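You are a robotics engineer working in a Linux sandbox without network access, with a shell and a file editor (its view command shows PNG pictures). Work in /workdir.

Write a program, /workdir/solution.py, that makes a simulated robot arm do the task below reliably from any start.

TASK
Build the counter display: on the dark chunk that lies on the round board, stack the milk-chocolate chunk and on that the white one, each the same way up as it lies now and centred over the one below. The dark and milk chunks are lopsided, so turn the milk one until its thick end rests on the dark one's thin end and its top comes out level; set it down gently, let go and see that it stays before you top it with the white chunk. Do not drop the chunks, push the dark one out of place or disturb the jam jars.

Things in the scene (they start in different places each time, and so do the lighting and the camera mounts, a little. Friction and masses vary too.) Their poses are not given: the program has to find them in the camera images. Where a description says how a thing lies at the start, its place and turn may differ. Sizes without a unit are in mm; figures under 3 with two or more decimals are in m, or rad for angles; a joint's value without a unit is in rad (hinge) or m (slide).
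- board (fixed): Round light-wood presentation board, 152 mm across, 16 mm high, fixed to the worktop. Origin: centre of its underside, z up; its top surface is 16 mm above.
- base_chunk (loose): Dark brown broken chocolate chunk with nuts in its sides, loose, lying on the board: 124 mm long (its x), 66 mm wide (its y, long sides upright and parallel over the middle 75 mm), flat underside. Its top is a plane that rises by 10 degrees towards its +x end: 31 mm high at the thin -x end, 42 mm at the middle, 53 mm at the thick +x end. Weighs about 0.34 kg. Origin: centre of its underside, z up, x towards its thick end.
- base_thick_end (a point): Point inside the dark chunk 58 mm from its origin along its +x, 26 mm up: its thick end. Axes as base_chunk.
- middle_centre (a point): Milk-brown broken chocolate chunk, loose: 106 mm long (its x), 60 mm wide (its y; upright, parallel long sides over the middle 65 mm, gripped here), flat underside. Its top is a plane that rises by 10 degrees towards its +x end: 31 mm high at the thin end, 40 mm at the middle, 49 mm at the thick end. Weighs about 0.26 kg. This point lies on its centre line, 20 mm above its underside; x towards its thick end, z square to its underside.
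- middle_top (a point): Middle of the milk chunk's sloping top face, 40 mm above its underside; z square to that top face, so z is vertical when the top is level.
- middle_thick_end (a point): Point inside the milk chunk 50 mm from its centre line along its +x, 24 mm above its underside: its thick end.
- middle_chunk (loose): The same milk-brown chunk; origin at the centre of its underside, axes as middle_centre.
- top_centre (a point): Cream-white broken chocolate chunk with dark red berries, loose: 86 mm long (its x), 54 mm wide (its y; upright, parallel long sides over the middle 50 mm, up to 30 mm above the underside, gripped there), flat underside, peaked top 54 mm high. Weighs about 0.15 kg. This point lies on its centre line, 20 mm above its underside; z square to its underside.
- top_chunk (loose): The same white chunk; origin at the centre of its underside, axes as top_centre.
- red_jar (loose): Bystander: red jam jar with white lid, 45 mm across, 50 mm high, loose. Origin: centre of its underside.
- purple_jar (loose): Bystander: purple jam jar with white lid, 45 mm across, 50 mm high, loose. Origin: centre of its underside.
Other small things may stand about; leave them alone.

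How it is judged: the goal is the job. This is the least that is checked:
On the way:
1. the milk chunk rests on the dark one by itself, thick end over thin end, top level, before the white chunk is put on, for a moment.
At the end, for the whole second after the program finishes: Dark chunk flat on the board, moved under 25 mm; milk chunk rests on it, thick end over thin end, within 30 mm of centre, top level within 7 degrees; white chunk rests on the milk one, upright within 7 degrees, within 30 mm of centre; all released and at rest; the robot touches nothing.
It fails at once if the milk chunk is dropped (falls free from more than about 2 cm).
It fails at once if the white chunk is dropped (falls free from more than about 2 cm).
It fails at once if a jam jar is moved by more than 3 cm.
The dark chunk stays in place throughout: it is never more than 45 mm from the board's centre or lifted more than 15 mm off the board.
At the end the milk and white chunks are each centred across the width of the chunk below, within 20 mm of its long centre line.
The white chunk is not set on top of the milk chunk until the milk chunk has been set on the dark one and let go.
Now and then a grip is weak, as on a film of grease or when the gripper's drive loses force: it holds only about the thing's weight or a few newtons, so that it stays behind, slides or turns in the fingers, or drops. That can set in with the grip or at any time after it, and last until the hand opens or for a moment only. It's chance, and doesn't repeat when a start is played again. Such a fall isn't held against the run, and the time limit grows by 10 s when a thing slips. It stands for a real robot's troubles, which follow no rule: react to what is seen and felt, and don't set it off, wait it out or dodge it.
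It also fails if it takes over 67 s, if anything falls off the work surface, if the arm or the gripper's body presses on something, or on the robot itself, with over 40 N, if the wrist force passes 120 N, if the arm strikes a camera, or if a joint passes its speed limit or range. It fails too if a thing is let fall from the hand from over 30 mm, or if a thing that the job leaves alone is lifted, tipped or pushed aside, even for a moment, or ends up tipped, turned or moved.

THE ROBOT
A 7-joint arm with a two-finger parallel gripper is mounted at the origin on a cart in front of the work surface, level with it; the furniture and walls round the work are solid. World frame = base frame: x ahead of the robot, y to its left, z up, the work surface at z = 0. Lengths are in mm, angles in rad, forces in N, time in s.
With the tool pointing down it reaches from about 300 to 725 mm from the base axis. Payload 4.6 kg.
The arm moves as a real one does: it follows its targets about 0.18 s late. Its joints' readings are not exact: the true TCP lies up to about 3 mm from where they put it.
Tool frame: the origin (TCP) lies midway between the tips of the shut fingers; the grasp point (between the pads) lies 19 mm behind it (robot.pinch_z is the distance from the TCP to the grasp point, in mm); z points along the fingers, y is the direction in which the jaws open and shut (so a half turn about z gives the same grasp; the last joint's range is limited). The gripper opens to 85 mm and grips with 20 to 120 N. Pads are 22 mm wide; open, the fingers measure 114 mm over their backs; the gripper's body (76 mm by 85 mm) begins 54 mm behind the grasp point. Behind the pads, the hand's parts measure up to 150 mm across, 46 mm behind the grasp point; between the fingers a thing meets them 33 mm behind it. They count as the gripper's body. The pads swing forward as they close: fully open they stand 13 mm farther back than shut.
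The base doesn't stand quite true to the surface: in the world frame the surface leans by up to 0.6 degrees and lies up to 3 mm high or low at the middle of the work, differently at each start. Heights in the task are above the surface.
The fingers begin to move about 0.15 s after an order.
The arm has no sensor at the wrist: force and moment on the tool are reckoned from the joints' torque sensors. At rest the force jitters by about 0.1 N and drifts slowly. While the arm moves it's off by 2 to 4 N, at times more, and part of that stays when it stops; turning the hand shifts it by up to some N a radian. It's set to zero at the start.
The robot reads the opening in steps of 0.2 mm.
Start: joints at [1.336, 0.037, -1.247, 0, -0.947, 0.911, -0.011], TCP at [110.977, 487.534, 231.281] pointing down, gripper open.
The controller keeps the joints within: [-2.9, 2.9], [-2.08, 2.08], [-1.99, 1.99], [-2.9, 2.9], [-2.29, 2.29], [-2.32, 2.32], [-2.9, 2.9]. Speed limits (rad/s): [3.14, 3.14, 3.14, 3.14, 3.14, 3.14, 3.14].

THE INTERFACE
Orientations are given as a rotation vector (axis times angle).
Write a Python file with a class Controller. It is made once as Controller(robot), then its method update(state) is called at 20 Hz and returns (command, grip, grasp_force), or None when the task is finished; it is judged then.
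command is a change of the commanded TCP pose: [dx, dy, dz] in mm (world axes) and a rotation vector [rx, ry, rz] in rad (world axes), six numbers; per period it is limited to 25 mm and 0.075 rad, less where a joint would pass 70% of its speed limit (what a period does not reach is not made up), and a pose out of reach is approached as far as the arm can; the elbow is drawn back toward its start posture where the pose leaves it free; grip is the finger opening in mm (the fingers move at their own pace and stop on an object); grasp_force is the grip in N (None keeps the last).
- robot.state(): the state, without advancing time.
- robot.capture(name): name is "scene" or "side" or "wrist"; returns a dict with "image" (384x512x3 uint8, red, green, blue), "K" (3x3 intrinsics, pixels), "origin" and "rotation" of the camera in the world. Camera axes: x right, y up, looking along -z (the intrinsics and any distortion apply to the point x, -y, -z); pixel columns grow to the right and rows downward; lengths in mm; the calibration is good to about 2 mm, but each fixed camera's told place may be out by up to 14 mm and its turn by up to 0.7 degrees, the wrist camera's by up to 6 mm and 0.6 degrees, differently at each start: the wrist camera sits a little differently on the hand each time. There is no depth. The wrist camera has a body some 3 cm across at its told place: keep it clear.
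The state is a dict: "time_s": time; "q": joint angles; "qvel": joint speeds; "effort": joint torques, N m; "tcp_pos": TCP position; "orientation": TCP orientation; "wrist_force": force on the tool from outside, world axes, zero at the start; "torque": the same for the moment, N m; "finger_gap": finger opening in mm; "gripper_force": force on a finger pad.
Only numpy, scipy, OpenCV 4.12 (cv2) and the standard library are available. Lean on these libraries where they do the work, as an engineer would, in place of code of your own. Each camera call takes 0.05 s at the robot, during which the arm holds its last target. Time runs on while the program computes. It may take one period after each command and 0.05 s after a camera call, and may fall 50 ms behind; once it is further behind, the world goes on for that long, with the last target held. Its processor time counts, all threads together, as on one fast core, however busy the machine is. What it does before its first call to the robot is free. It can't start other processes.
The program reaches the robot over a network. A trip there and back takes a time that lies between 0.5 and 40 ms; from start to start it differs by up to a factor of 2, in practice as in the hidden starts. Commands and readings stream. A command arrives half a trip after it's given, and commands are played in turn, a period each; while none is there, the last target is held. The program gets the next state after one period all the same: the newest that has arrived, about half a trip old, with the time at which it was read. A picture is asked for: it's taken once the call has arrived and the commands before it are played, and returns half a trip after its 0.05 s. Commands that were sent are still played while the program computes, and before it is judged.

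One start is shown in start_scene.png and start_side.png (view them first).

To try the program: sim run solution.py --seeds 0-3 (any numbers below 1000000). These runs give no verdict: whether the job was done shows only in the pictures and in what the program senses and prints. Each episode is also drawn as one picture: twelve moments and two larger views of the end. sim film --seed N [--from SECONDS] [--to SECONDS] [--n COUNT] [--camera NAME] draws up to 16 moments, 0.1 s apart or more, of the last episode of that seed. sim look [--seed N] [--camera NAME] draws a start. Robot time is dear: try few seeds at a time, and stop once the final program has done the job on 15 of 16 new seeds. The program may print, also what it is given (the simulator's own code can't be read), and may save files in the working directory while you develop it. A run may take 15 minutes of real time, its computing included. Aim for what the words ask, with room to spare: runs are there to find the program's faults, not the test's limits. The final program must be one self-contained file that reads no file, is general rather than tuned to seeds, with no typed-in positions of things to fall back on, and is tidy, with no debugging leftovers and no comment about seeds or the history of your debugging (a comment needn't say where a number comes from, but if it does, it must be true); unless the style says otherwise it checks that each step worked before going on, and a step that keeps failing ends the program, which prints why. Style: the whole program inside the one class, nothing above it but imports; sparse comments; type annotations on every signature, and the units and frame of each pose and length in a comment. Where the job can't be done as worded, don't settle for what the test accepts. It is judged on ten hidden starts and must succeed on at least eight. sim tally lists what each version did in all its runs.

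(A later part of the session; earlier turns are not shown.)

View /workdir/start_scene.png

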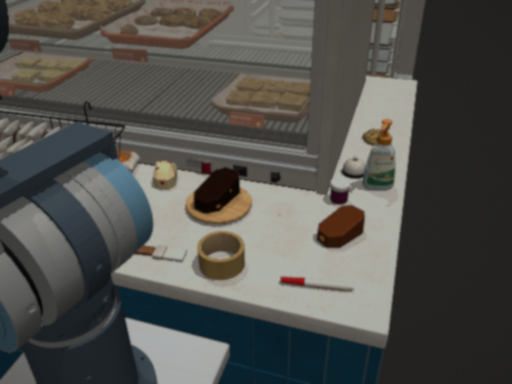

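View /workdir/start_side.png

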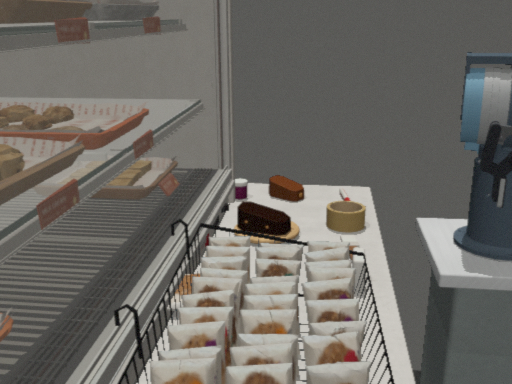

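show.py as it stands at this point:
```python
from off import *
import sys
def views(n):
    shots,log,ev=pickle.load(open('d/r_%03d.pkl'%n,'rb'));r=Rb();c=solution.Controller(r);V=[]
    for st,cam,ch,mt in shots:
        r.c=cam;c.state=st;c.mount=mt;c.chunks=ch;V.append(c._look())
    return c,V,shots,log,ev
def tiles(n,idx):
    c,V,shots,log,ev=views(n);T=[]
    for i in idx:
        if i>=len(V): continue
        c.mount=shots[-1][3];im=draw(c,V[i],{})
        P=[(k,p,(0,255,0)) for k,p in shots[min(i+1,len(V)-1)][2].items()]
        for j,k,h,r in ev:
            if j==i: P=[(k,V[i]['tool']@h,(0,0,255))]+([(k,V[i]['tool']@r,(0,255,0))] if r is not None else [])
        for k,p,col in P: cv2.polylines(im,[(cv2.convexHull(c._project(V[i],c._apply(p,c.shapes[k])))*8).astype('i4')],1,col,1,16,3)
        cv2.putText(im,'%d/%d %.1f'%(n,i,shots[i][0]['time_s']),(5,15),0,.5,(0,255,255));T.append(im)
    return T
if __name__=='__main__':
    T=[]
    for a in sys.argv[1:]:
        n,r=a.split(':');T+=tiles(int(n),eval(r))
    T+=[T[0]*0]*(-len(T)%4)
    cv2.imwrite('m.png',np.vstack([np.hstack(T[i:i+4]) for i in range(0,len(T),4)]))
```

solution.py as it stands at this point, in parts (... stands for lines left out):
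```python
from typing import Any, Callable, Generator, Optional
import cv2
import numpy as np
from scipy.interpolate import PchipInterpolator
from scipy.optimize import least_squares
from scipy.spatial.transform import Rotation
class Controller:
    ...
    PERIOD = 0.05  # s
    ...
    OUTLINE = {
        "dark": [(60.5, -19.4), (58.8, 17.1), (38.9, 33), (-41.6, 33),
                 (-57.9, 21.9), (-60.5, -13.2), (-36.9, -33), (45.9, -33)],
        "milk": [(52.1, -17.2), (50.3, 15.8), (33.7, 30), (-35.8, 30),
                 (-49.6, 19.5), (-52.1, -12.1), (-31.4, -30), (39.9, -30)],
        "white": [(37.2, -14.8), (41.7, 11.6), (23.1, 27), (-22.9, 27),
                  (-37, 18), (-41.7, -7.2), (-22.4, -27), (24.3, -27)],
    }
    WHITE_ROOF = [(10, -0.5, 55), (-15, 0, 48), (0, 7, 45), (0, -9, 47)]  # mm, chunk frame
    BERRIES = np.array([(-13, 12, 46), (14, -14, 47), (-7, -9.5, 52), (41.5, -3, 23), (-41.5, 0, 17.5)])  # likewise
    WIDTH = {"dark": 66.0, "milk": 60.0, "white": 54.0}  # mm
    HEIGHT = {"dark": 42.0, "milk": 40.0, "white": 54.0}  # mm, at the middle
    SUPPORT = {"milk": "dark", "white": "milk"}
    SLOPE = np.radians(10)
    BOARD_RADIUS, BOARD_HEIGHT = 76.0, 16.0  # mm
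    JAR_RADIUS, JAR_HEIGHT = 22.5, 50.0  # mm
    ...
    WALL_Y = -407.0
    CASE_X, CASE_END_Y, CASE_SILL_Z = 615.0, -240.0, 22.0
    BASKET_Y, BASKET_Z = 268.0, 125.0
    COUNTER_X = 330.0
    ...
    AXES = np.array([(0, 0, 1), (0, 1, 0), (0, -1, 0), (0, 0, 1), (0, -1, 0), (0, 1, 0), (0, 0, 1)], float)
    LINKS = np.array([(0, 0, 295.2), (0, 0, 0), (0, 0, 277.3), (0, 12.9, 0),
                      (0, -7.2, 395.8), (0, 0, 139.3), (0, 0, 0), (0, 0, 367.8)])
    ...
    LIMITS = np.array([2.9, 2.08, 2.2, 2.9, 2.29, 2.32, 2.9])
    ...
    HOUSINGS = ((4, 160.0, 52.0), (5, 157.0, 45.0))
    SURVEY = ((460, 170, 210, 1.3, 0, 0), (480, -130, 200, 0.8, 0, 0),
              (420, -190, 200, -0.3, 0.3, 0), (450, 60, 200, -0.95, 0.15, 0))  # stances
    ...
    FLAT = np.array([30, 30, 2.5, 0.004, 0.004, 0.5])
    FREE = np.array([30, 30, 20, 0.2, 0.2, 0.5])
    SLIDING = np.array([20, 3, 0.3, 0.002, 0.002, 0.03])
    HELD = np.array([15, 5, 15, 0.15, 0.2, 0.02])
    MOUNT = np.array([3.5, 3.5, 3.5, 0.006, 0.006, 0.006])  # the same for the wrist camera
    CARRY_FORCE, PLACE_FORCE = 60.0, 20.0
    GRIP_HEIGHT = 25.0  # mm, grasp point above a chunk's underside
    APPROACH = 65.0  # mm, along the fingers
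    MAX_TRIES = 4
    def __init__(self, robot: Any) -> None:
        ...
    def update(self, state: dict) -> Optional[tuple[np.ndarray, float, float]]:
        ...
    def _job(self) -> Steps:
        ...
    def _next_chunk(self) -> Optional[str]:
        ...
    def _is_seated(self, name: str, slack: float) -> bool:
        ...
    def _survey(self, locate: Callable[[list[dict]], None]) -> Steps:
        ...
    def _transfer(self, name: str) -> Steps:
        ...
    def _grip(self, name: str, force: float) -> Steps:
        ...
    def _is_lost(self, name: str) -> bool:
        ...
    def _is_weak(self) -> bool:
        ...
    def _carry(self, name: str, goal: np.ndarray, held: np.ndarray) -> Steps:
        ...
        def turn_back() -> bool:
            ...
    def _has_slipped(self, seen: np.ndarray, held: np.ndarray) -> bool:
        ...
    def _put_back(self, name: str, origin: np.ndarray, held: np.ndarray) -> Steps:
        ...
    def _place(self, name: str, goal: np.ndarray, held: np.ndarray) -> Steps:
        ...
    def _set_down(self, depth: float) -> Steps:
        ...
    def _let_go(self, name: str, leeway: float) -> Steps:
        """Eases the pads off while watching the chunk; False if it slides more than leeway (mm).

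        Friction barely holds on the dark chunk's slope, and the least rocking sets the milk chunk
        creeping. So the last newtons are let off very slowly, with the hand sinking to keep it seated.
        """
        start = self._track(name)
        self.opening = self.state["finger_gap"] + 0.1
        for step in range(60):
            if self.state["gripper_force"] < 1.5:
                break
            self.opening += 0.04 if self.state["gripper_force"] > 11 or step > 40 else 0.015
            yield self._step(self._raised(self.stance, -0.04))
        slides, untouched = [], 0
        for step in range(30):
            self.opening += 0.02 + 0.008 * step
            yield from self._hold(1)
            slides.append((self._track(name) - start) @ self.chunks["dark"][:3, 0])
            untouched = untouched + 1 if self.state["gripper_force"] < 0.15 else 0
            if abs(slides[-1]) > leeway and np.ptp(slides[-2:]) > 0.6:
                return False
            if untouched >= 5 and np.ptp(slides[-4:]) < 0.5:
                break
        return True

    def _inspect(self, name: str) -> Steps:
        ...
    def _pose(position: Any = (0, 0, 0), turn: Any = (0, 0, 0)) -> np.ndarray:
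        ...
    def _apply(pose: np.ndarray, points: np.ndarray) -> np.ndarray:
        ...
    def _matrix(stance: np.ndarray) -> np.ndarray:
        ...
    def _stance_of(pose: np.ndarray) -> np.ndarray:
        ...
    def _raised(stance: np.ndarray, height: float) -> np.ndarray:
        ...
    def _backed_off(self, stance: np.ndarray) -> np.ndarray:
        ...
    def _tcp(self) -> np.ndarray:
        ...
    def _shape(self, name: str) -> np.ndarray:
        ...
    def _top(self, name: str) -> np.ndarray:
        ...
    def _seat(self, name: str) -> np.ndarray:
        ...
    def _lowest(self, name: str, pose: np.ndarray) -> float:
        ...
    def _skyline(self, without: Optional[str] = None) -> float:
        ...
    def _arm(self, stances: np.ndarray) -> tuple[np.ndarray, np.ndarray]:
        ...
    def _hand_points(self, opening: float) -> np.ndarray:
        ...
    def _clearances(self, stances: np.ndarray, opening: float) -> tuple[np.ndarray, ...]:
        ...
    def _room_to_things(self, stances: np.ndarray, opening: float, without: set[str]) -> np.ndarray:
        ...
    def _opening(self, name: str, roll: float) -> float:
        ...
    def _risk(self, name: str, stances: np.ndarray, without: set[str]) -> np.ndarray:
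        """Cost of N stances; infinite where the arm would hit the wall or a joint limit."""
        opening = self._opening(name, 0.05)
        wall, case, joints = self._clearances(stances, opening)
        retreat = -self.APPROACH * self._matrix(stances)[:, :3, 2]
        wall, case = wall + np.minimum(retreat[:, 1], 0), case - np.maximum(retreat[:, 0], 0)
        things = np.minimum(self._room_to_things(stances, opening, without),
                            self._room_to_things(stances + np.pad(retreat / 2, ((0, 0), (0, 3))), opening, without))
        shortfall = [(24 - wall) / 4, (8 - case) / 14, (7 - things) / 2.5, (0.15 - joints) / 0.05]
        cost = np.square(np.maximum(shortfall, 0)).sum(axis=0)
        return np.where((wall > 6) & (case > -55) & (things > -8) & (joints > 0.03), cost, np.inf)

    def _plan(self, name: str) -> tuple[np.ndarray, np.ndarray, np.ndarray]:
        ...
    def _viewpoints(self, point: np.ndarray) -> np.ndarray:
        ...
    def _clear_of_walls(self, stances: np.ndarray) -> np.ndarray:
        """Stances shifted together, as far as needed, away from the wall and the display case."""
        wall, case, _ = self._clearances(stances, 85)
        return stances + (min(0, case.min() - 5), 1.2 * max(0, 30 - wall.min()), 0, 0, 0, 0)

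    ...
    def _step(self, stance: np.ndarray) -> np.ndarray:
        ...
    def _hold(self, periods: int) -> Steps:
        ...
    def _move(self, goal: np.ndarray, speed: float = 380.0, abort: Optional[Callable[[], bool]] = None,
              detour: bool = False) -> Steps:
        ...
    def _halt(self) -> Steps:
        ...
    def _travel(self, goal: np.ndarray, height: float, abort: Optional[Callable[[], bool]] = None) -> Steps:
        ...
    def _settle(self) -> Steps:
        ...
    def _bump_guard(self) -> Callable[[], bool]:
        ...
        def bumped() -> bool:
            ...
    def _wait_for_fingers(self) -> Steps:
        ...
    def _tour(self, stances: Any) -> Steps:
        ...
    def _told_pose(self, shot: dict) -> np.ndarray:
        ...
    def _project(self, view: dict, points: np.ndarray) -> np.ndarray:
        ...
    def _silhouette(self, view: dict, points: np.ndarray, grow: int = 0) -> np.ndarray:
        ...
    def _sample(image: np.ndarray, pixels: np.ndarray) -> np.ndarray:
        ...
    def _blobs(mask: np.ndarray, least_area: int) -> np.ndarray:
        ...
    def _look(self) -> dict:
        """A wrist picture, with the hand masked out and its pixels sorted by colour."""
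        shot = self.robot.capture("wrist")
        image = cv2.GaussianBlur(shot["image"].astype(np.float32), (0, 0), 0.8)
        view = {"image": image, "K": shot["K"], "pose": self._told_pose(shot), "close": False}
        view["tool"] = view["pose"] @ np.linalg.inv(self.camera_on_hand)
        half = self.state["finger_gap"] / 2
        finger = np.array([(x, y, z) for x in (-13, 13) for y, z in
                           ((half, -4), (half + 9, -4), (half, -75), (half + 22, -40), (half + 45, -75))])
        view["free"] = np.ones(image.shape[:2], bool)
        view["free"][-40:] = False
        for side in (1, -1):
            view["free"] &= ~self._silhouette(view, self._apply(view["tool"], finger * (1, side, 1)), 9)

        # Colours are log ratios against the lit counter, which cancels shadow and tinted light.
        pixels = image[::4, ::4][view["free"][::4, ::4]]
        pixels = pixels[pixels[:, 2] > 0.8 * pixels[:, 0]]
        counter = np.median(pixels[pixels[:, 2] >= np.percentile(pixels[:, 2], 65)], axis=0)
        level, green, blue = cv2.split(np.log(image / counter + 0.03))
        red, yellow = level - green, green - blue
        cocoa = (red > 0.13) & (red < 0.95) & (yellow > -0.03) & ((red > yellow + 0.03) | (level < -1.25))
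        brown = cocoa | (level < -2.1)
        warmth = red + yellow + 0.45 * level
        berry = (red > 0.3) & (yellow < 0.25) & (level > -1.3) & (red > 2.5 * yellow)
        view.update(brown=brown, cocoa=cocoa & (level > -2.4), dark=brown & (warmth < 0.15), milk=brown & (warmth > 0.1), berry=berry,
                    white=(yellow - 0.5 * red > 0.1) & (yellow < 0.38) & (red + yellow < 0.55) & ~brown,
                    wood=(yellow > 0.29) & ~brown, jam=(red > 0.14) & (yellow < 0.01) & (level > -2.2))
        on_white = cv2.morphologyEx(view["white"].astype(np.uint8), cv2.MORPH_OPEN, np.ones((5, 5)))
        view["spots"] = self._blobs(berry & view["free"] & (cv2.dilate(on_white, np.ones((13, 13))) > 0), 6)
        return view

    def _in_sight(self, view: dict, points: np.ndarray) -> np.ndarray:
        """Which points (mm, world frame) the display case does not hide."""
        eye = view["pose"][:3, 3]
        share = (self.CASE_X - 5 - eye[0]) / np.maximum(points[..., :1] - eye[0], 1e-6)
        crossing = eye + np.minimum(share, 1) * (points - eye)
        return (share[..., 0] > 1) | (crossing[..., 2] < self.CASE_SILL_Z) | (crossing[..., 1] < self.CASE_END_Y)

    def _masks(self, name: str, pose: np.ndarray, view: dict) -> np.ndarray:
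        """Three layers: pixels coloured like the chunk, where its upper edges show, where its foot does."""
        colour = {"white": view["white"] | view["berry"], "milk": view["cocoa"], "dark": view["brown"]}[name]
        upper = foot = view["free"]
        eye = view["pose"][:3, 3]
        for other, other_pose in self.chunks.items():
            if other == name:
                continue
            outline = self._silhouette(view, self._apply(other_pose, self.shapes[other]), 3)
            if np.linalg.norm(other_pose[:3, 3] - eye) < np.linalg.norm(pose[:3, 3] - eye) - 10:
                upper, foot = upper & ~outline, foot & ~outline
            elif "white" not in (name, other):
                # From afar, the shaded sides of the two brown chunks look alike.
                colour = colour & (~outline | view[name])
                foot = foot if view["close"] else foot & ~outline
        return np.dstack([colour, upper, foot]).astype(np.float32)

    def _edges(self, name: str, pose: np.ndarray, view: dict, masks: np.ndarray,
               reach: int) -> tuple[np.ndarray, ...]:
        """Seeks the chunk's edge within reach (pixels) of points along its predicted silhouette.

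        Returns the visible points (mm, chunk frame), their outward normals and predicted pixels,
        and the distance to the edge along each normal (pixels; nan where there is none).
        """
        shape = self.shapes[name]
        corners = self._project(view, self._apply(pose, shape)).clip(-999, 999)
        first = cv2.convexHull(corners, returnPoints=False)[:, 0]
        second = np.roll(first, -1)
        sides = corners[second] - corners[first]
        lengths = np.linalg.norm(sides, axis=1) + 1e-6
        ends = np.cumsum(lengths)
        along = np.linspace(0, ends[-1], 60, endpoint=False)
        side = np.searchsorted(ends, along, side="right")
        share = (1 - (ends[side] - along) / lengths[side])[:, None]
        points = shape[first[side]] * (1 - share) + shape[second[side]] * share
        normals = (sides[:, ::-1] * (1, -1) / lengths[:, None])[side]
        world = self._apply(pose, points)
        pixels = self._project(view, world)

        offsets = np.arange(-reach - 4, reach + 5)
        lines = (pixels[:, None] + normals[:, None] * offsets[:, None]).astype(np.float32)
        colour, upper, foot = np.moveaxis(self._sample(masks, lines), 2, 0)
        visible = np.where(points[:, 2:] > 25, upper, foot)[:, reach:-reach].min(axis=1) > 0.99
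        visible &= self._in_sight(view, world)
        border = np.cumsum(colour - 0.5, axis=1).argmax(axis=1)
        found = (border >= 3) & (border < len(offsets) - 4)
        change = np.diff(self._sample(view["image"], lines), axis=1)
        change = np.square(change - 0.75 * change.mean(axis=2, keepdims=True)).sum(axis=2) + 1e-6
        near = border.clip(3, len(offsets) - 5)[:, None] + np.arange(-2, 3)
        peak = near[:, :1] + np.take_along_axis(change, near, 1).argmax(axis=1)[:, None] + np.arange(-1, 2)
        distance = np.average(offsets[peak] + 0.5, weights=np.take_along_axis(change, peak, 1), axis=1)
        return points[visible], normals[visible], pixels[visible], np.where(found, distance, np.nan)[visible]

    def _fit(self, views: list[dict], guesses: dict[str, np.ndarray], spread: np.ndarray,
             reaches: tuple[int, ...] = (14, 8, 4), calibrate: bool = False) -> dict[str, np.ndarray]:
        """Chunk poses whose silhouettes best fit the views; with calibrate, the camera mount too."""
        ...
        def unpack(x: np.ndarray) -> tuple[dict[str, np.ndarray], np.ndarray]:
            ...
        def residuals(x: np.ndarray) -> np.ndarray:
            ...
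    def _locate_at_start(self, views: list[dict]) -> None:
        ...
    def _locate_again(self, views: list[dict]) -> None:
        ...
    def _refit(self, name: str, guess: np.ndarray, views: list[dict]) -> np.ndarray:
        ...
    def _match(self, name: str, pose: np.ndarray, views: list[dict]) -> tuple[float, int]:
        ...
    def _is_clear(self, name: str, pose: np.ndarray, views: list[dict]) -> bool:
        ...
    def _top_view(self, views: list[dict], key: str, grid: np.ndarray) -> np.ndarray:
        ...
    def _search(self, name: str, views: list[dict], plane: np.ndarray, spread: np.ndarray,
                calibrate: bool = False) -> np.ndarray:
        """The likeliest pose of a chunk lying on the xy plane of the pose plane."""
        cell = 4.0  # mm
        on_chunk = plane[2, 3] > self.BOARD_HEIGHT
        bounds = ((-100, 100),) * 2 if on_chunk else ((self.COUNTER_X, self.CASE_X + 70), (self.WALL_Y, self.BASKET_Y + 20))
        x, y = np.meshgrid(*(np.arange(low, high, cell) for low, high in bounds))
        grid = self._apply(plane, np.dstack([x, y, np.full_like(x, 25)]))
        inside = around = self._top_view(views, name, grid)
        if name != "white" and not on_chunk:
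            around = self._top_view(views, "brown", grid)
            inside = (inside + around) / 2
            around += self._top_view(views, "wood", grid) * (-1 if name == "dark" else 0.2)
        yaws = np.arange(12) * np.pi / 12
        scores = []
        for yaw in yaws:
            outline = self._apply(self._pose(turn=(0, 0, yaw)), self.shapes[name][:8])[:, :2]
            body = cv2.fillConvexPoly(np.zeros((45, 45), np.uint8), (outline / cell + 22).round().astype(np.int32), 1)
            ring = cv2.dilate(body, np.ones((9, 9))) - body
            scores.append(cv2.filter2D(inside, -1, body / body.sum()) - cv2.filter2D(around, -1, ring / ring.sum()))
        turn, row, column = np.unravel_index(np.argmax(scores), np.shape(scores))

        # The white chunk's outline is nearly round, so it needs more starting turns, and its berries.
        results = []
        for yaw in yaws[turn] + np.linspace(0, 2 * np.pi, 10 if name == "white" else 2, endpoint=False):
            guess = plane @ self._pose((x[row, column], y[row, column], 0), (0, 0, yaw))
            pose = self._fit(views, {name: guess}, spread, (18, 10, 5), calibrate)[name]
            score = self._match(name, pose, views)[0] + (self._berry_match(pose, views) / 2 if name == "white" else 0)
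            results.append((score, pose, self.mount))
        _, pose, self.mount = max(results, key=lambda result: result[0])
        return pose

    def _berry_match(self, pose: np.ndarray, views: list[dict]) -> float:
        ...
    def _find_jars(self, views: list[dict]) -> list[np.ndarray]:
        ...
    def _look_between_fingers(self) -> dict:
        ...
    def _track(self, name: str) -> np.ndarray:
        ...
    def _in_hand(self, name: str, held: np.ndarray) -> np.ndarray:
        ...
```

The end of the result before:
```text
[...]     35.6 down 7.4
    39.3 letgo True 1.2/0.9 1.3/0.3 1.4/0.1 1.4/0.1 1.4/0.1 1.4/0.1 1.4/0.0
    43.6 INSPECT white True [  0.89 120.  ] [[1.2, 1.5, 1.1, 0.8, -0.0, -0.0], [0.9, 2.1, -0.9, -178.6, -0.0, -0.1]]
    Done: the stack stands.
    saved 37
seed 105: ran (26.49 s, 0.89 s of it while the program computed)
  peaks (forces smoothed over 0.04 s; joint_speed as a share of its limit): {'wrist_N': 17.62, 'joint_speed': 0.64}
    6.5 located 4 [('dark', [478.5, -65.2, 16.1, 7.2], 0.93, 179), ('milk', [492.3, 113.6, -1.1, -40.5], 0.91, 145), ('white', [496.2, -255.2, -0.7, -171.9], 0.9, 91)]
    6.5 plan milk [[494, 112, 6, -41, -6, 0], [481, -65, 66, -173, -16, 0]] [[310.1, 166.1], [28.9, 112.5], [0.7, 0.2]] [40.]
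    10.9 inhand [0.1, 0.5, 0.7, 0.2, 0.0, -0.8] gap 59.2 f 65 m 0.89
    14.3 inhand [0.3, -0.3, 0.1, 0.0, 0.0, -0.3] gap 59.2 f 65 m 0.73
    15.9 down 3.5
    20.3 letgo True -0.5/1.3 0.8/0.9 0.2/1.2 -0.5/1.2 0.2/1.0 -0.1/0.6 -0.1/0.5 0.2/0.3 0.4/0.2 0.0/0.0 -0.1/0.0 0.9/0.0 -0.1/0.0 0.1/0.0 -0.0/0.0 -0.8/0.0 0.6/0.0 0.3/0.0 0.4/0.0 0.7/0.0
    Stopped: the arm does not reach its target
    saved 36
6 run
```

```bash
cd /workdir; cat > cls.py <<'E'
from show import *
T=[]
for a in sys.argv[1:]:
  n,ts=a.split(':');c,V,shots,log,ev=views(int(n));tt=np.array([s[0]['time_s'] for s in shots])
  for t in eval(ts):
    i=np.abs(tt-t).argmin();v=V[i];im=v['image'][...,::-1].astype('u1');m=im*0+128
    for k,col in dict(wood=(0,160,0),white=(0,255,255),brown=(255,0,0),milk=(0,0,255),berry=(255,0,255)).items(): m[v[k]]=col
    px=v['image'][::4,::4][v['free'][::4,::4]];px=px[px[:,2]>.8*px[:,0]];print(n,t,np.median(px[px[:,2]>=np.percentile(px[:,2],65)],0),[v['image'][y,x].round() for x,y in ((230,230),(230,280),(200,200),(30,30))])
    T.append(np.vstack([im[:,40:440],m[:,40:440]]))
T+=[T[0]*0]*(-len(T)%5)
cv2.imwrite('m.png',np.vstack([np.hstack(T[i:i+5]) for i in range(0,len(T),5)]))
E
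python3 cls.py 31:[28.8,32.6,43,44,50] 33:[14.1,1.5,4] 30:[13.6] 36:[19]
```

View /workdir/m.png

```text
31 28.8 [184.1  189.36 178.28] [array([186., 168., 113.], dtype=float32), array([186., 186., 129.], dtype=float32), array([187., 158., 106.], dtype=float32), array([175., 168., 147.], dtype=float32)]
31 32.6 [165.16 170.51 159.78] [array([167., 166., 111.], dtype=float32), array([123., 101.,  67.], dtype=float32), array([167., 154., 102.], dtype=float32), array([114., 118., 114.], dtype=float32)]
31 43 [159.27 164.51 154.71] [array([100.,  67.,  39.], dtype=float32), array([107.,  97.,  84.], dtype=float32), array([77., 51., 30.], dtype=float32), array([149., 155., 144.], dtype=float32)]
31 44 [158.93 164.2  153.73] [array([110.,  99.,  86.], dtype=float32), array([32., 23.,  9.], dtype=float32), array([144., 118.,  77.], dtype=float32), array([92., 88., 81.], dtype=float32)]
31 50 [179.4  184.9  175.31] [array([180., 165., 145.], dtype=float32), array([181., 170., 149.], dtype=float32), array([182., 169., 148.], dtype=float32), array([34., 34., 32.], dtype=float32)]
33 14.1 [238.81 241.57 241.81] [array([49., 25., 13.], dtype=float32), array([46., 22., 11.], dtype=float32), array([81., 56., 32.], dtype=float32), array([144., 145., 142.], dtype=float32)]
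33 1.5 [178.55 181.17 177.35] [array([191., 195., 192.], dtype=float32), array([111., 112., 109.], dtype=float32), array([171., 173., 167.], dtype=float32), array([180., 185., 187.], dtype=float32)]
33 4 [205.55 210.42 208.88] [array([121., 123., 119.], dtype=float32), array([125., 114.,  85.], dtype=float32), array([133., 135., 130.], dtype=float32), array([198., 204., 205.], dtype=float32)]
30 13.6 [225.42 227.44 220.6 ] [array([51., 24., 10.], dtype=float32), array([52., 24., 12.], dtype=float32), array([69., 39., 24.], dtype=float32), array([214., 218., 209.], dtype=float32)]
36 19 [241.05 240.59 236.92] [array([43., 19.,  8.], dtype=float32), array([44., 22., 12.], dtype=float32), array([73., 47., 23.], dtype=float32), array([99., 97., 93.], dtype=float32)]
```

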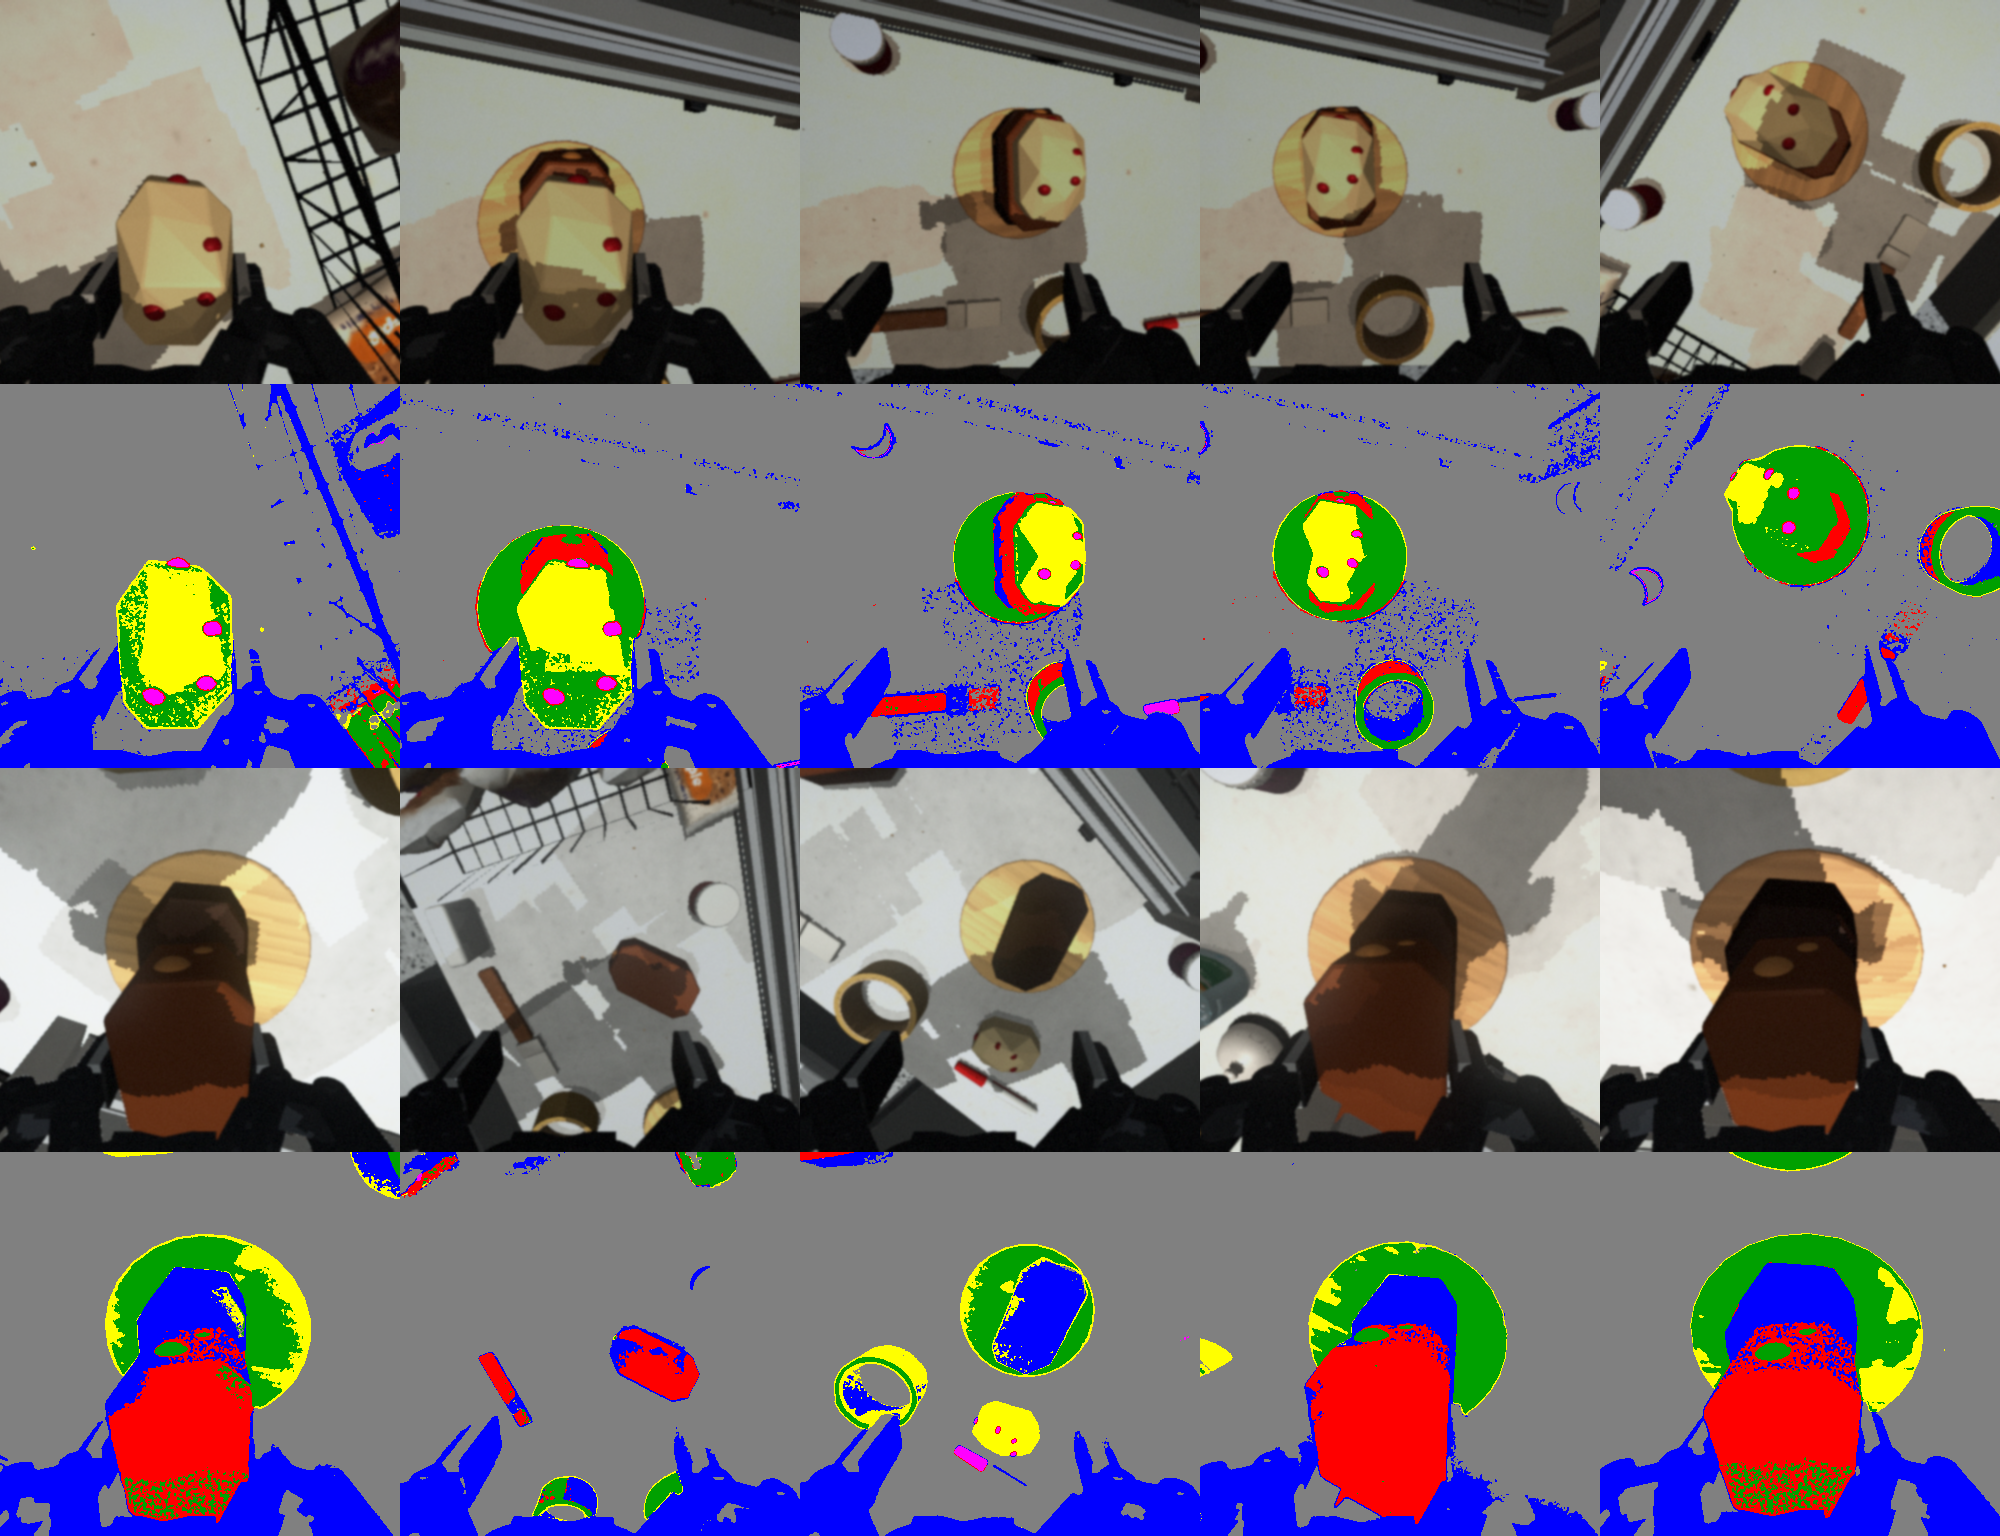

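```bash
cd /workdir; cat > reg.py <<'E'
from show import *
from multiprocessing import Pool
def one(n):
  c,V,shots,log,ev=views(n);G=[s[0]['finger_gap'] for s in shots];o='%d '%n
  ref=shots[6 if len(ev) and ev[0][0]==6 else 4][2];c.mount=np.eye(4);c._locate_at_start(V[:4])
  o+=' '.join('%.2f(%.0f,%.0f)'%(c._match(k,p,V[:4])[0],np.linalg.norm((p-ref[k])[:3,3]),np.degrees(Rot.from_matrix(p[:3,:3]@ref[k][:3,:3].T).magnitude())) for k,p in c.chunks.items())+' j%d | '%len([j for j in c._find_jars(V[:4]) if j[1]<280])
  for j,k,h,r in ev:
    st,c.robot.c,ch,c.mount=shots[j];c.chunks=dict(ch);c.state=st;r=c._in_hand(k,h);v=c._look_between_fingers();d=desc(np.linalg.inv(h)@r)
    o+='%s%.2f(%.0f,%.0f) '%(k[0],c._match(k,v['tool']@r,[v])[0],np.linalg.norm(d[:3]),np.abs(d[3:]).max())
  o+='| '
  for i in range(5,len(V)-2):
    if G[i]>80 and G[i-1]<70:
      c.chunks=dict(shots[i][2]);c.mount=shots[i][3];k='white' if c.chunks['white'][2,3]>50 else 'milk'
      p=c._refit(k,c.chunks[k],V[i:i+2]);o+='%s%.2f(%.0f) '%(k[0],c._match(k,p,V[i:i+2])[0],np.linalg.norm((p-c.chunks[k])[:3,3]))
  o+='| '
  for k in ('milk','white'):
    X=[]
    for i in range(5,len(V)-1):
      if G[i]<70 and i not in [e[0] for e in ev] and ('white' if shots[i][2]['white'][2,3]>50 else 'milk')==k:
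        if not X: c.chunks=dict(shots[i][2])
        c.state,c.robot.c=shots[i][:2];X.append(c._track(k)@c.chunks['dark'][:3,0])
    if len(X)>4:o+='%.1f '%np.ptp(X[-5:])
  return o
if __name__=='__main__':
  for o in Pool(4).map(one,eval(sys.argv[1])): print(o)
E
python3 reg.py 'range(22,38)'; python3 - <<'E'
s=open('solution.py').read()
def rep(a,b):
    global s
    assert s.count(a)==1,a
    s=s.replace(a,b)
def cut(a,b,new):
    global s
    i=s.index(a);j=s.index(b,i);s=s[:i]+new+s[j:]
cut("        # Colours are log ratios","    def _in_sight",'''        view.update(self._colours(image, view["free"]))
        on_white = cv2.morphologyEx(view["cream"].astype(np.uint8), cv2.MORPH_OPEN, np.ones((5, 5)))
        view["spots"] = self._blobs(view["berry"] & view["free"] & (cv2.dilate(on_white, np.ones((13, 13))) > 0), 6)
        return view

    @staticmethod
    def _colours(image: np.ndarray, free: np.ndarray) -> dict[str, np.ndarray]:
        """Colour masks, from log ratios against the counter, which cancels shadow and tinted light."""
        pixels = image[::4, ::4][free[::4, ::4]] + 1
        pixels = pixels[pixels[:, 2] > 0.75 * pixels[:, 0]]
        counter = np.median(pixels[pixels[:, 2] >= np.percentile(pixels[:, 2], 65)], axis=0)
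        # The lit counter may be over-exposed, so shaded grey things have a say in the tint.
        ratios = pixels / counter
        shaded = ratios[(ratios[:, 1] > 0.4) & (ratios[:, 1] < 0.9)]
        if len(shaded) > 200:
            counter *= np.median(shaded / shaded[:, 1:2], axis=0) ** 0.6
        level, green, blue = cv2.split(np.log(image / counter + 0.03))
        red, yellow = level - green, green - blue
        cocoa = (red > 0.13) & (red < 0.95) & (yellow > -0.03) & ((red > np.minimum(yellow + 0.03, 0.48)) | (level < -1.25))
        brown = cocoa | (level < -2.1)
        warmth = red + yellow + 0.45 * level
        cream = (yellow - 0.5 * red > 0.1) & ~brown
        return {"brown": brown, "cocoa": cocoa & (level > -2.4), "warmth": warmth,
                "dark": brown & (warmth < 0.15), "milk": brown & (warmth > 0.1),
                "cream": cream, "white": cream & (yellow < 0.38) & (red + yellow < 0.56),
                "wood": cream & (yellow > 0.29),
                "berry": (red > 0.3) & (yellow < 0.25) & (level > -1.3) & (red > 2.5 * yellow),
                "jam": (red > 0.14) & (yellow < 0.01) & (level > -2.2)}

''')
cut("    def _masks","    def _edges",'''    def _masks(self, name: str, pose: np.ndarray, view: dict) -> np.ndarray:
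        """Three layers: the chunk's colour (0.5: cannot tell), where its top shows, where its foot does."""
        colour = {"white": view["cream"] | view["berry"], "milk": view["cocoa"], "dark": view["brown"]}[name] * 1.0
        if name == "white":
            colour[self._silhouette(view, self._board_rim()) & view["cream"]] = 0.5
        upper = foot = view["free"]
        eye = view["pose"][:3, 3]
        for other, other_pose in self.chunks.items():
            if other == name:
                continue
            outline = self._silhouette(view, self._apply(other_pose, self.shapes[other]), 3)
            if np.linalg.norm(other_pose[:3, 3] - eye) < np.linalg.norm(pose[:3, 3] - eye) - 10:
                upper, foot = upper & ~outline, foot & ~outline
            elif name == "white":
                colour[self._silhouette(view, self._apply(other_pose, self.shapes[other])) & view["cream"]] = 1
            elif other != "white":
                # From afar, the shaded sides of the two brown chunks look alike.
                milkiness = np.clip(0.5 + (view["warmth"][outline] - 0.08) / 0.3, 0, 1)
                colour[outline] *= milkiness if name == "milk" else 1 - milkiness
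                foot = foot if view["close"] else foot & ~outline
        return np.dstack([colour, upper, foot]).astype(np.float32)

    def _board_rim(self) -> np.ndarray:
        """Points (mm, world frame) round the board, which lies about centred under the dark chunk."""
        angles = np.linspace(0, 2 * np.pi, 16)
        return self.chunks["dark"][:3, 3] + (self.BOARD_RADIUS + 15) * np.c_[np.cos(angles), np.sin(angles), 0 * angles]

''')
cut("        border = np.cumsum(colour","        distance = np.average",'''        change = np.diff(self._sample(view["image"], lines), axis=1)
        change = np.square(change - 0.75 * change.mean(axis=2, keepdims=True)).sum(axis=2) + 1e-6
        # The edge is the sharpest change among the places where the chunk's colour may end.
        border = np.cumsum(colour - 0.5, axis=1)[:, :-1]
        likely = border > border.max(axis=1, keepdims=True) - 1.1
        likely[:, :2] = likely[:, -2:] = False
        strength = likely * change * np.exp(-np.square(1.5 * (offsets[:-1] + 0.5) / reach))
        found = likely[:, 3:-3].any(axis=1)
        peak = strength.argmax(axis=1).clip(1, len(offsets) - 3)[:, None] + np.arange(-1, 2)
''')
rep('''            around += self._top_view(views, "wood", grid) * (-1 if name == "dark" else 0.2)
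''','''            around += self._top_view(views, "wood", grid) * (-1 if name == "dark" else 0.2)
        elif not on_chunk:
            inside = 0.7 * inside + 0.3 * self._top_view(views, "cream", grid)
''')
open('solution.py','w').write(s)
E
echo; python3 reg.py 'range(22,38)'
```

```text
22 0.94(0,0) 0.92(0,0) 0.90(0,0) j5 | m0.90(2,0) m0.89(0,0) w0.83(3,1) w0.74(1,1) | m0.83(1) w0.88(1) | 0.0 0.2 
23 0.94(0,0) 0.89(0,0) 0.76(0,0) j3 | m0.91(2,0) m0.88(0,0) w0.87(2,1) w0.77(0,0) | m0.82(1) w0.71(1) | 0.1 0.1 
24 0.93(0,0) 0.89(0,0) 0.92(0,0) j2 | m0.79(3,0) m0.79(0,0) w0.76(2,2) w0.68(1,1) | m0.90(1) w0.78(1) | 0.2 0.2 
25 0.92(0,0) 0.91(0,0) 0.85(0,0) j5 | m0.72(2,1) m0.57(1,1) | m0.87(2) | 0.4 
26 0.92(0,0) 0.93(0,0) 0.90(0,0) j8 | m0.81(2,0) m0.80(1,1) w0.87(2,0) w0.83(2,3) | m0.71(1) w0.83(2) | 0.1 0.5 
27 0.88(0,0) 0.94(0,0) 0.90(0,0) j5 | m0.82(3,3) m0.82(0,0) m0.81(1,0) m0.76(0,0) w0.93(3,0) w0.86(0,0) | m0.87(3) m0.81(1) w0.89(1) | 0.1 0.1 
28 0.95(0,0) 0.94(1,0) 0.80(1,2) j9 | m0.69(2,0) m0.77(4,4) w0.92(3,1) w0.79(4,2) | m0.84(2) w0.87(1) | 0.3 0.1 
29 0.94(0,0) 0.93(0,0) 0.89(0,0) j7 | m0.73(4,3) m0.73(1,0) w0.87(4,0) w0.85(0,0) | m0.72(1) w0.84(3) | 0.1 0.1 
30 0.92(0,0) 0.91(0,0) 0.85(0,0) j5 | m0.69(2,1) m0.57(0,0) w0.91(3,2) w0.84(0,0) | m0.77(1) w0.83(1) | 0.5 0.1 
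31 0.95(0,0) 0.95(0,0) 0.91(0,0) j4 | m0.97(2,0) m0.86(0,0) w0.25(0,0) w0.24(0,0) | m0.84(1) w0.41(3) | 0.1 0.1 
32 0.92(0,0) 0.87(0,0) 0.89(0,0) j7 | m0.82(2,0) m0.72(1,2) w0.87(2,1) w0.84(0,0) | m0.78(0) w0.75(4) | 0.1 0.1 
33 0.76(0,0) 0.80(0,0) 0.87(0,0) j7 | m0.84(1,0) m0.53(2,2) w0.93(3,0) w0.87(0,0) | m0.79(1) w0.79(1) | 0.3 0.1 
34 0.93(0,0) 0.92(0,0) 0.90(0,0) j7 | m0.95(6,3) m0.74(2,2) w0.90(2,1) w0.83(1,2) | m0.93(3) w0.84(2) | 0.2 0.1 
35 0.90(0,0) 0.83(0,0) 0.85(0,0) j5 | m0.92(2,1) m0.95(0,0) m0.94(2,0) m0.68(1,2) w0.77(3,0) w0.74(2,1) | m0.87(1) m0.93(2) w0.86(1) | 0.1 0.3 
36 0.93(0,0) 0.91(0,0) 0.90(0,0) j8 | m0.87(1,1) m0.54(0,0) | | 1.1 
37 0.88(0,0) 0.92(0,0) 0.83(0,0) j6 | m0.95(2,0) m0.88(0,0) w0.91(4,0) w0.89(0,0) | m0.79(1) w0.89(2) | 0.1 0.1 

22 0.95(0,0) 0.94(0,0) 0.91(0,0) j4 | m0.95(2,0) m0.93(0,0) w0.84(3,1) w0.80(1,1) | m0.83(1) w0.90(1) | 0.0 0.2 
23 0.94(0,0) 0.92(1,0) 0.92(1,0) j7 | m0.93(2,0) m0.91(0,0) w0.89(2,1) w0.82(0,0) | m0.82(1) w0.86(1) | 0.0 0.1 
24 0.94(0,0) 0.91(0,0) 0.93(0,0) j4 | m0.82(3,0) m0.81(0,0) w0.90(3,1) w0.87(1,2) | m0.92(2) w0.84(1) | 0.2 0.1 
25 0.94(0,0) 0.92(0,0) 0.91(0,0) j4 | m0.72(2,0) m0.68(1,0) | m0.87(3) | 0.6 
26 0.95(0,0) 0.94(0,0) 0.92(0,0) j7 | m0.85(2,0) m0.81(1,1) w0.90(2,0) w0.86(2,2) | m0.81(1) w0.92(2) | 0.1 0.6 
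27 0.89(0,0) 0.94(0,0) 0.92(0,0) j7 | m0.86(3,3) m0.87(0,0) m0.88(1,0) m0.84(0,0) w0.93(3,0) w0.92(0,0) | m0.89(3) m0.90(1) w0.89(1) | 0.2 0.1 
28 0.96(0,0) 0.96(1,0) 0.89(1,1) j10 | m0.74(2,0) m0.69(2,0) w0.92(3,1) w0.78(4,2) | m0.86(2) w0.90(1) | 0.2 0.1 
29 0.94(0,0) 0.94(0,0) 0.92(0,0) j7 | m0.76(4,2) m0.83(1,0) w0.94(4,0) w0.88(0,0) | m0.82(0) w0.73(4) | 0.2 0.1 
30 0.94(0,0) 0.92(0,0) 0.91(0,0) j4 | m0.73(2,0) m0.69(0,0) w0.92(3,2) w0.87(0,0) | m0.85(2) w0.85(2) | 0.3 0.1 
31 0.95(0,0) 0.95(0,0) 0.97(0,0) j6 | m0.97(2,0) m0.89(0,0) w0.84(2,1) w0.74(2,1) | m0.84(1) w0.92(3) | 0.0 0.1 
32 0.92(0,0) 0.91(0,0) 0.92(0,0) j7 | m0.82(2,0) m0.74(0,1) w0.89(2,1) w0.84(0,0) | m0.83(1) w0.66(4) | 0.1 0.1 
33 0.82(0,0) 0.83(1,0) 0.89(1,0) j5 | m0.84(1,1) m0.68(1,0) w0.93(3,0) w0.79(1,1) | m0.86(1) w0.78(1) | 0.9 0.2 
34 0.94(0,0) 0.92(1,0) 0.91(0,0) j8 | m0.95(6,3) m0.73(2,2) w0.92(2,0) w0.81(1,2) | m0.96(3) w0.88(2) | 0.2 0.1 
35 0.91(0,0) 0.93(0,0) 0.88(0,0) j4 | m0.95(2,1) m0.95(0,0) m0.94(2,0) m0.68(1,2) w0.76(3,0) w0.89(1,0) | m0.89(1) m0.95(2) w0.86(1) | 0.1 0.2 
36 0.93(0,0) 0.91(0,0) 0.92(0,0) j8 | m0.88(1,1) m0.76(0,0) | | 0.4 
37 0.89(0,0) 0.92(0,0) 0.86(0,0) j5 | m0.95(2,0) m0.95(0,0) w0.92(4,1) w0.87(1,1) | m0.90(1) w0.90(2) | 0.1 0.1
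```

```bash
cd /workdir; python3 - <<'E'
s=open('solution.py').read()
def rep(a,b):
    global s
    assert s.count(a)==1,a
    s=s.replace(a,b)
rep('''        """Stances shifted together, as far as needed, away from the wall and the display case."""
''','''        """Stances moved, as far as needed, off the wall, the display case and the last joint's limit."""
        bearings = np.arctan2(stances[:, 1], stances[:, 0])
        stances[:, 3] = stances[:, 3].clip(bearings - 2.5, bearings + 2.5)
''')
rep("(joints > 0.03)","(joints > 0.07)")
rep("(0.15 - joints)","(0.2 - joints)")
rep("np.ptp(slides[-4:]) < 0.5","np.ptp(slides[-4:]) < 1.0")
rep('''0.04 if self.state["gripper_force"] > 11 or step > 40 else 0.015''','''0.04 if self.state["gripper_force"] > 11 else max(0.015, 0.002 * (step - 15))''')
rep("        for step in range(60):","        for step in range(50):")
open('solution.py','w').write(s)
E
cat > neg.py <<'E'
from show import *
c,V,shots,log,ev=views(16);print([round(s[0]['time_s'],1) for s in shots])
c.chunks=dict(shots[6][2]);c.mount=shots[6][3];c.chunks['milk']=c._seat('milk')
p=c._refit('milk',c.chunks['milk'],V[6:8]);print('absent milk',c._match('milk',p,V[6:8]))
c.chunks.pop('milk');t=time.time();c._locate_again(V[6:8]);print(time.time()-t,[(k,desc(p),np.round(c._match(k,p,V[6:8]),2)) for k,p in c.chunks.items()])
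c,V,shots,log,ev=views(9);c.chunks=dict(shots[12][2]);c.mount=shots[12][3]
p=c._refit('white',c.chunks['white'],V[12:14]);print('absent white',c._match('white',p,V[12:14]))
c.chunks.pop('white');t=time.time();c._locate_again(V[14:18]);print(time.time()-t,[(k,desc(p),np.round(c._match(k,p,V[14:18]),2)) for k,p in c.chunks.items()])
c,V,shots,log,ev=views(22);c.chunks=dict(shots[-1][2]);c.mount=shots[-1][3]
c.chunks.pop('white');t=time.time();c._locate_again(V[-3:]);print(time.time()-t,[(k,desc(p),np.round(c._match(k,p,V[-3:]),2)) for k,p in c.chunks.items()])
for k in ('milk','white'):
  p=c._search(k,V[-3:] if k=='white' else V[12:14],c._top(c.SUPPORT[k]),c.FREE);print(k,desc(p))
c,V,shots,log,ev=views(17);j=ev[0][0];c.chunks=dict(shots[j][2]);c.mount=shots[j][3];c.chunks['milk']=V[j+1]['tool']@ev[0][3]
for i in range(j+1,j+8):
  c.state,c.robot.c=shots[i][:2];print(round(c._track('milk')@c.chunks['dark'][:3,0],1),end=' ')
E
python3 neg.py
```

```text
[2.0, 3.5, 5.1, 6.5, 13.2, 16.4, 21.8, 22.9, 23.3, 27.4, 29.6, 35.1, 36.2, 36.6, 40.8, 44.5, 45.6, 46.0, 50.2, 52.3, 58.0, 59.1, 59.5]
absent milk (np.float64(0.0), 81)
0.5611603260040283 [('dark', array([506.9, -41.7,  14.6, -16.3,  -0.2,   0.1]), array([  0.95, 118.  ])), ('milk', array([396. ,  -1.2,  -1.3, 128. ,  -0. ,   0. ]), array([ 0.95, 70.  ])), ('white', array([ 583.7,  148.2,   -0.7, -107.7,   -0. ,    0. ]), array([ 0.93, 65.  ]))]
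absent white (np.float64(0.20738502945479975), 120)
2.054274559020996 [('dark', array([ 500.4, -145.1,   14.4,   12.5,   -0.2,    0.1]), array([  0.92, 148.  ])), ('milk', array([ 382.6, -230.3,   -2.7,  139.2,    3. ,    9.9]), array([  0.61, 132.  ])), ('white', array([321.3, -63.1,   5.9,  -1.9,  19.5,  -4.7]), array([  0.37, 142.  ]))]
1.5747301578521729 [('dark', array([506. , -41.7,  14.1, -15. ,  -0.2,   0.1]), array([0.13, 4.  ])), ('milk', array([510.5, -30.8,  57.3, 156.2,   3.5, -24.1]), array([ 0.88, 33.  ])), ('white', array([505.1, -41.4,  95.9, 165.6,   0.2,  -1.5]), array([  0.87, 176.  ]))]
milk [505.9 -41.7  56.1 165.   10.2  -0.1]
white [502.1 -41.   98.6 166.5  -7.2  -2. ]
505.0 504.3 501.1 496.6 491.1 483.4 466.6
```

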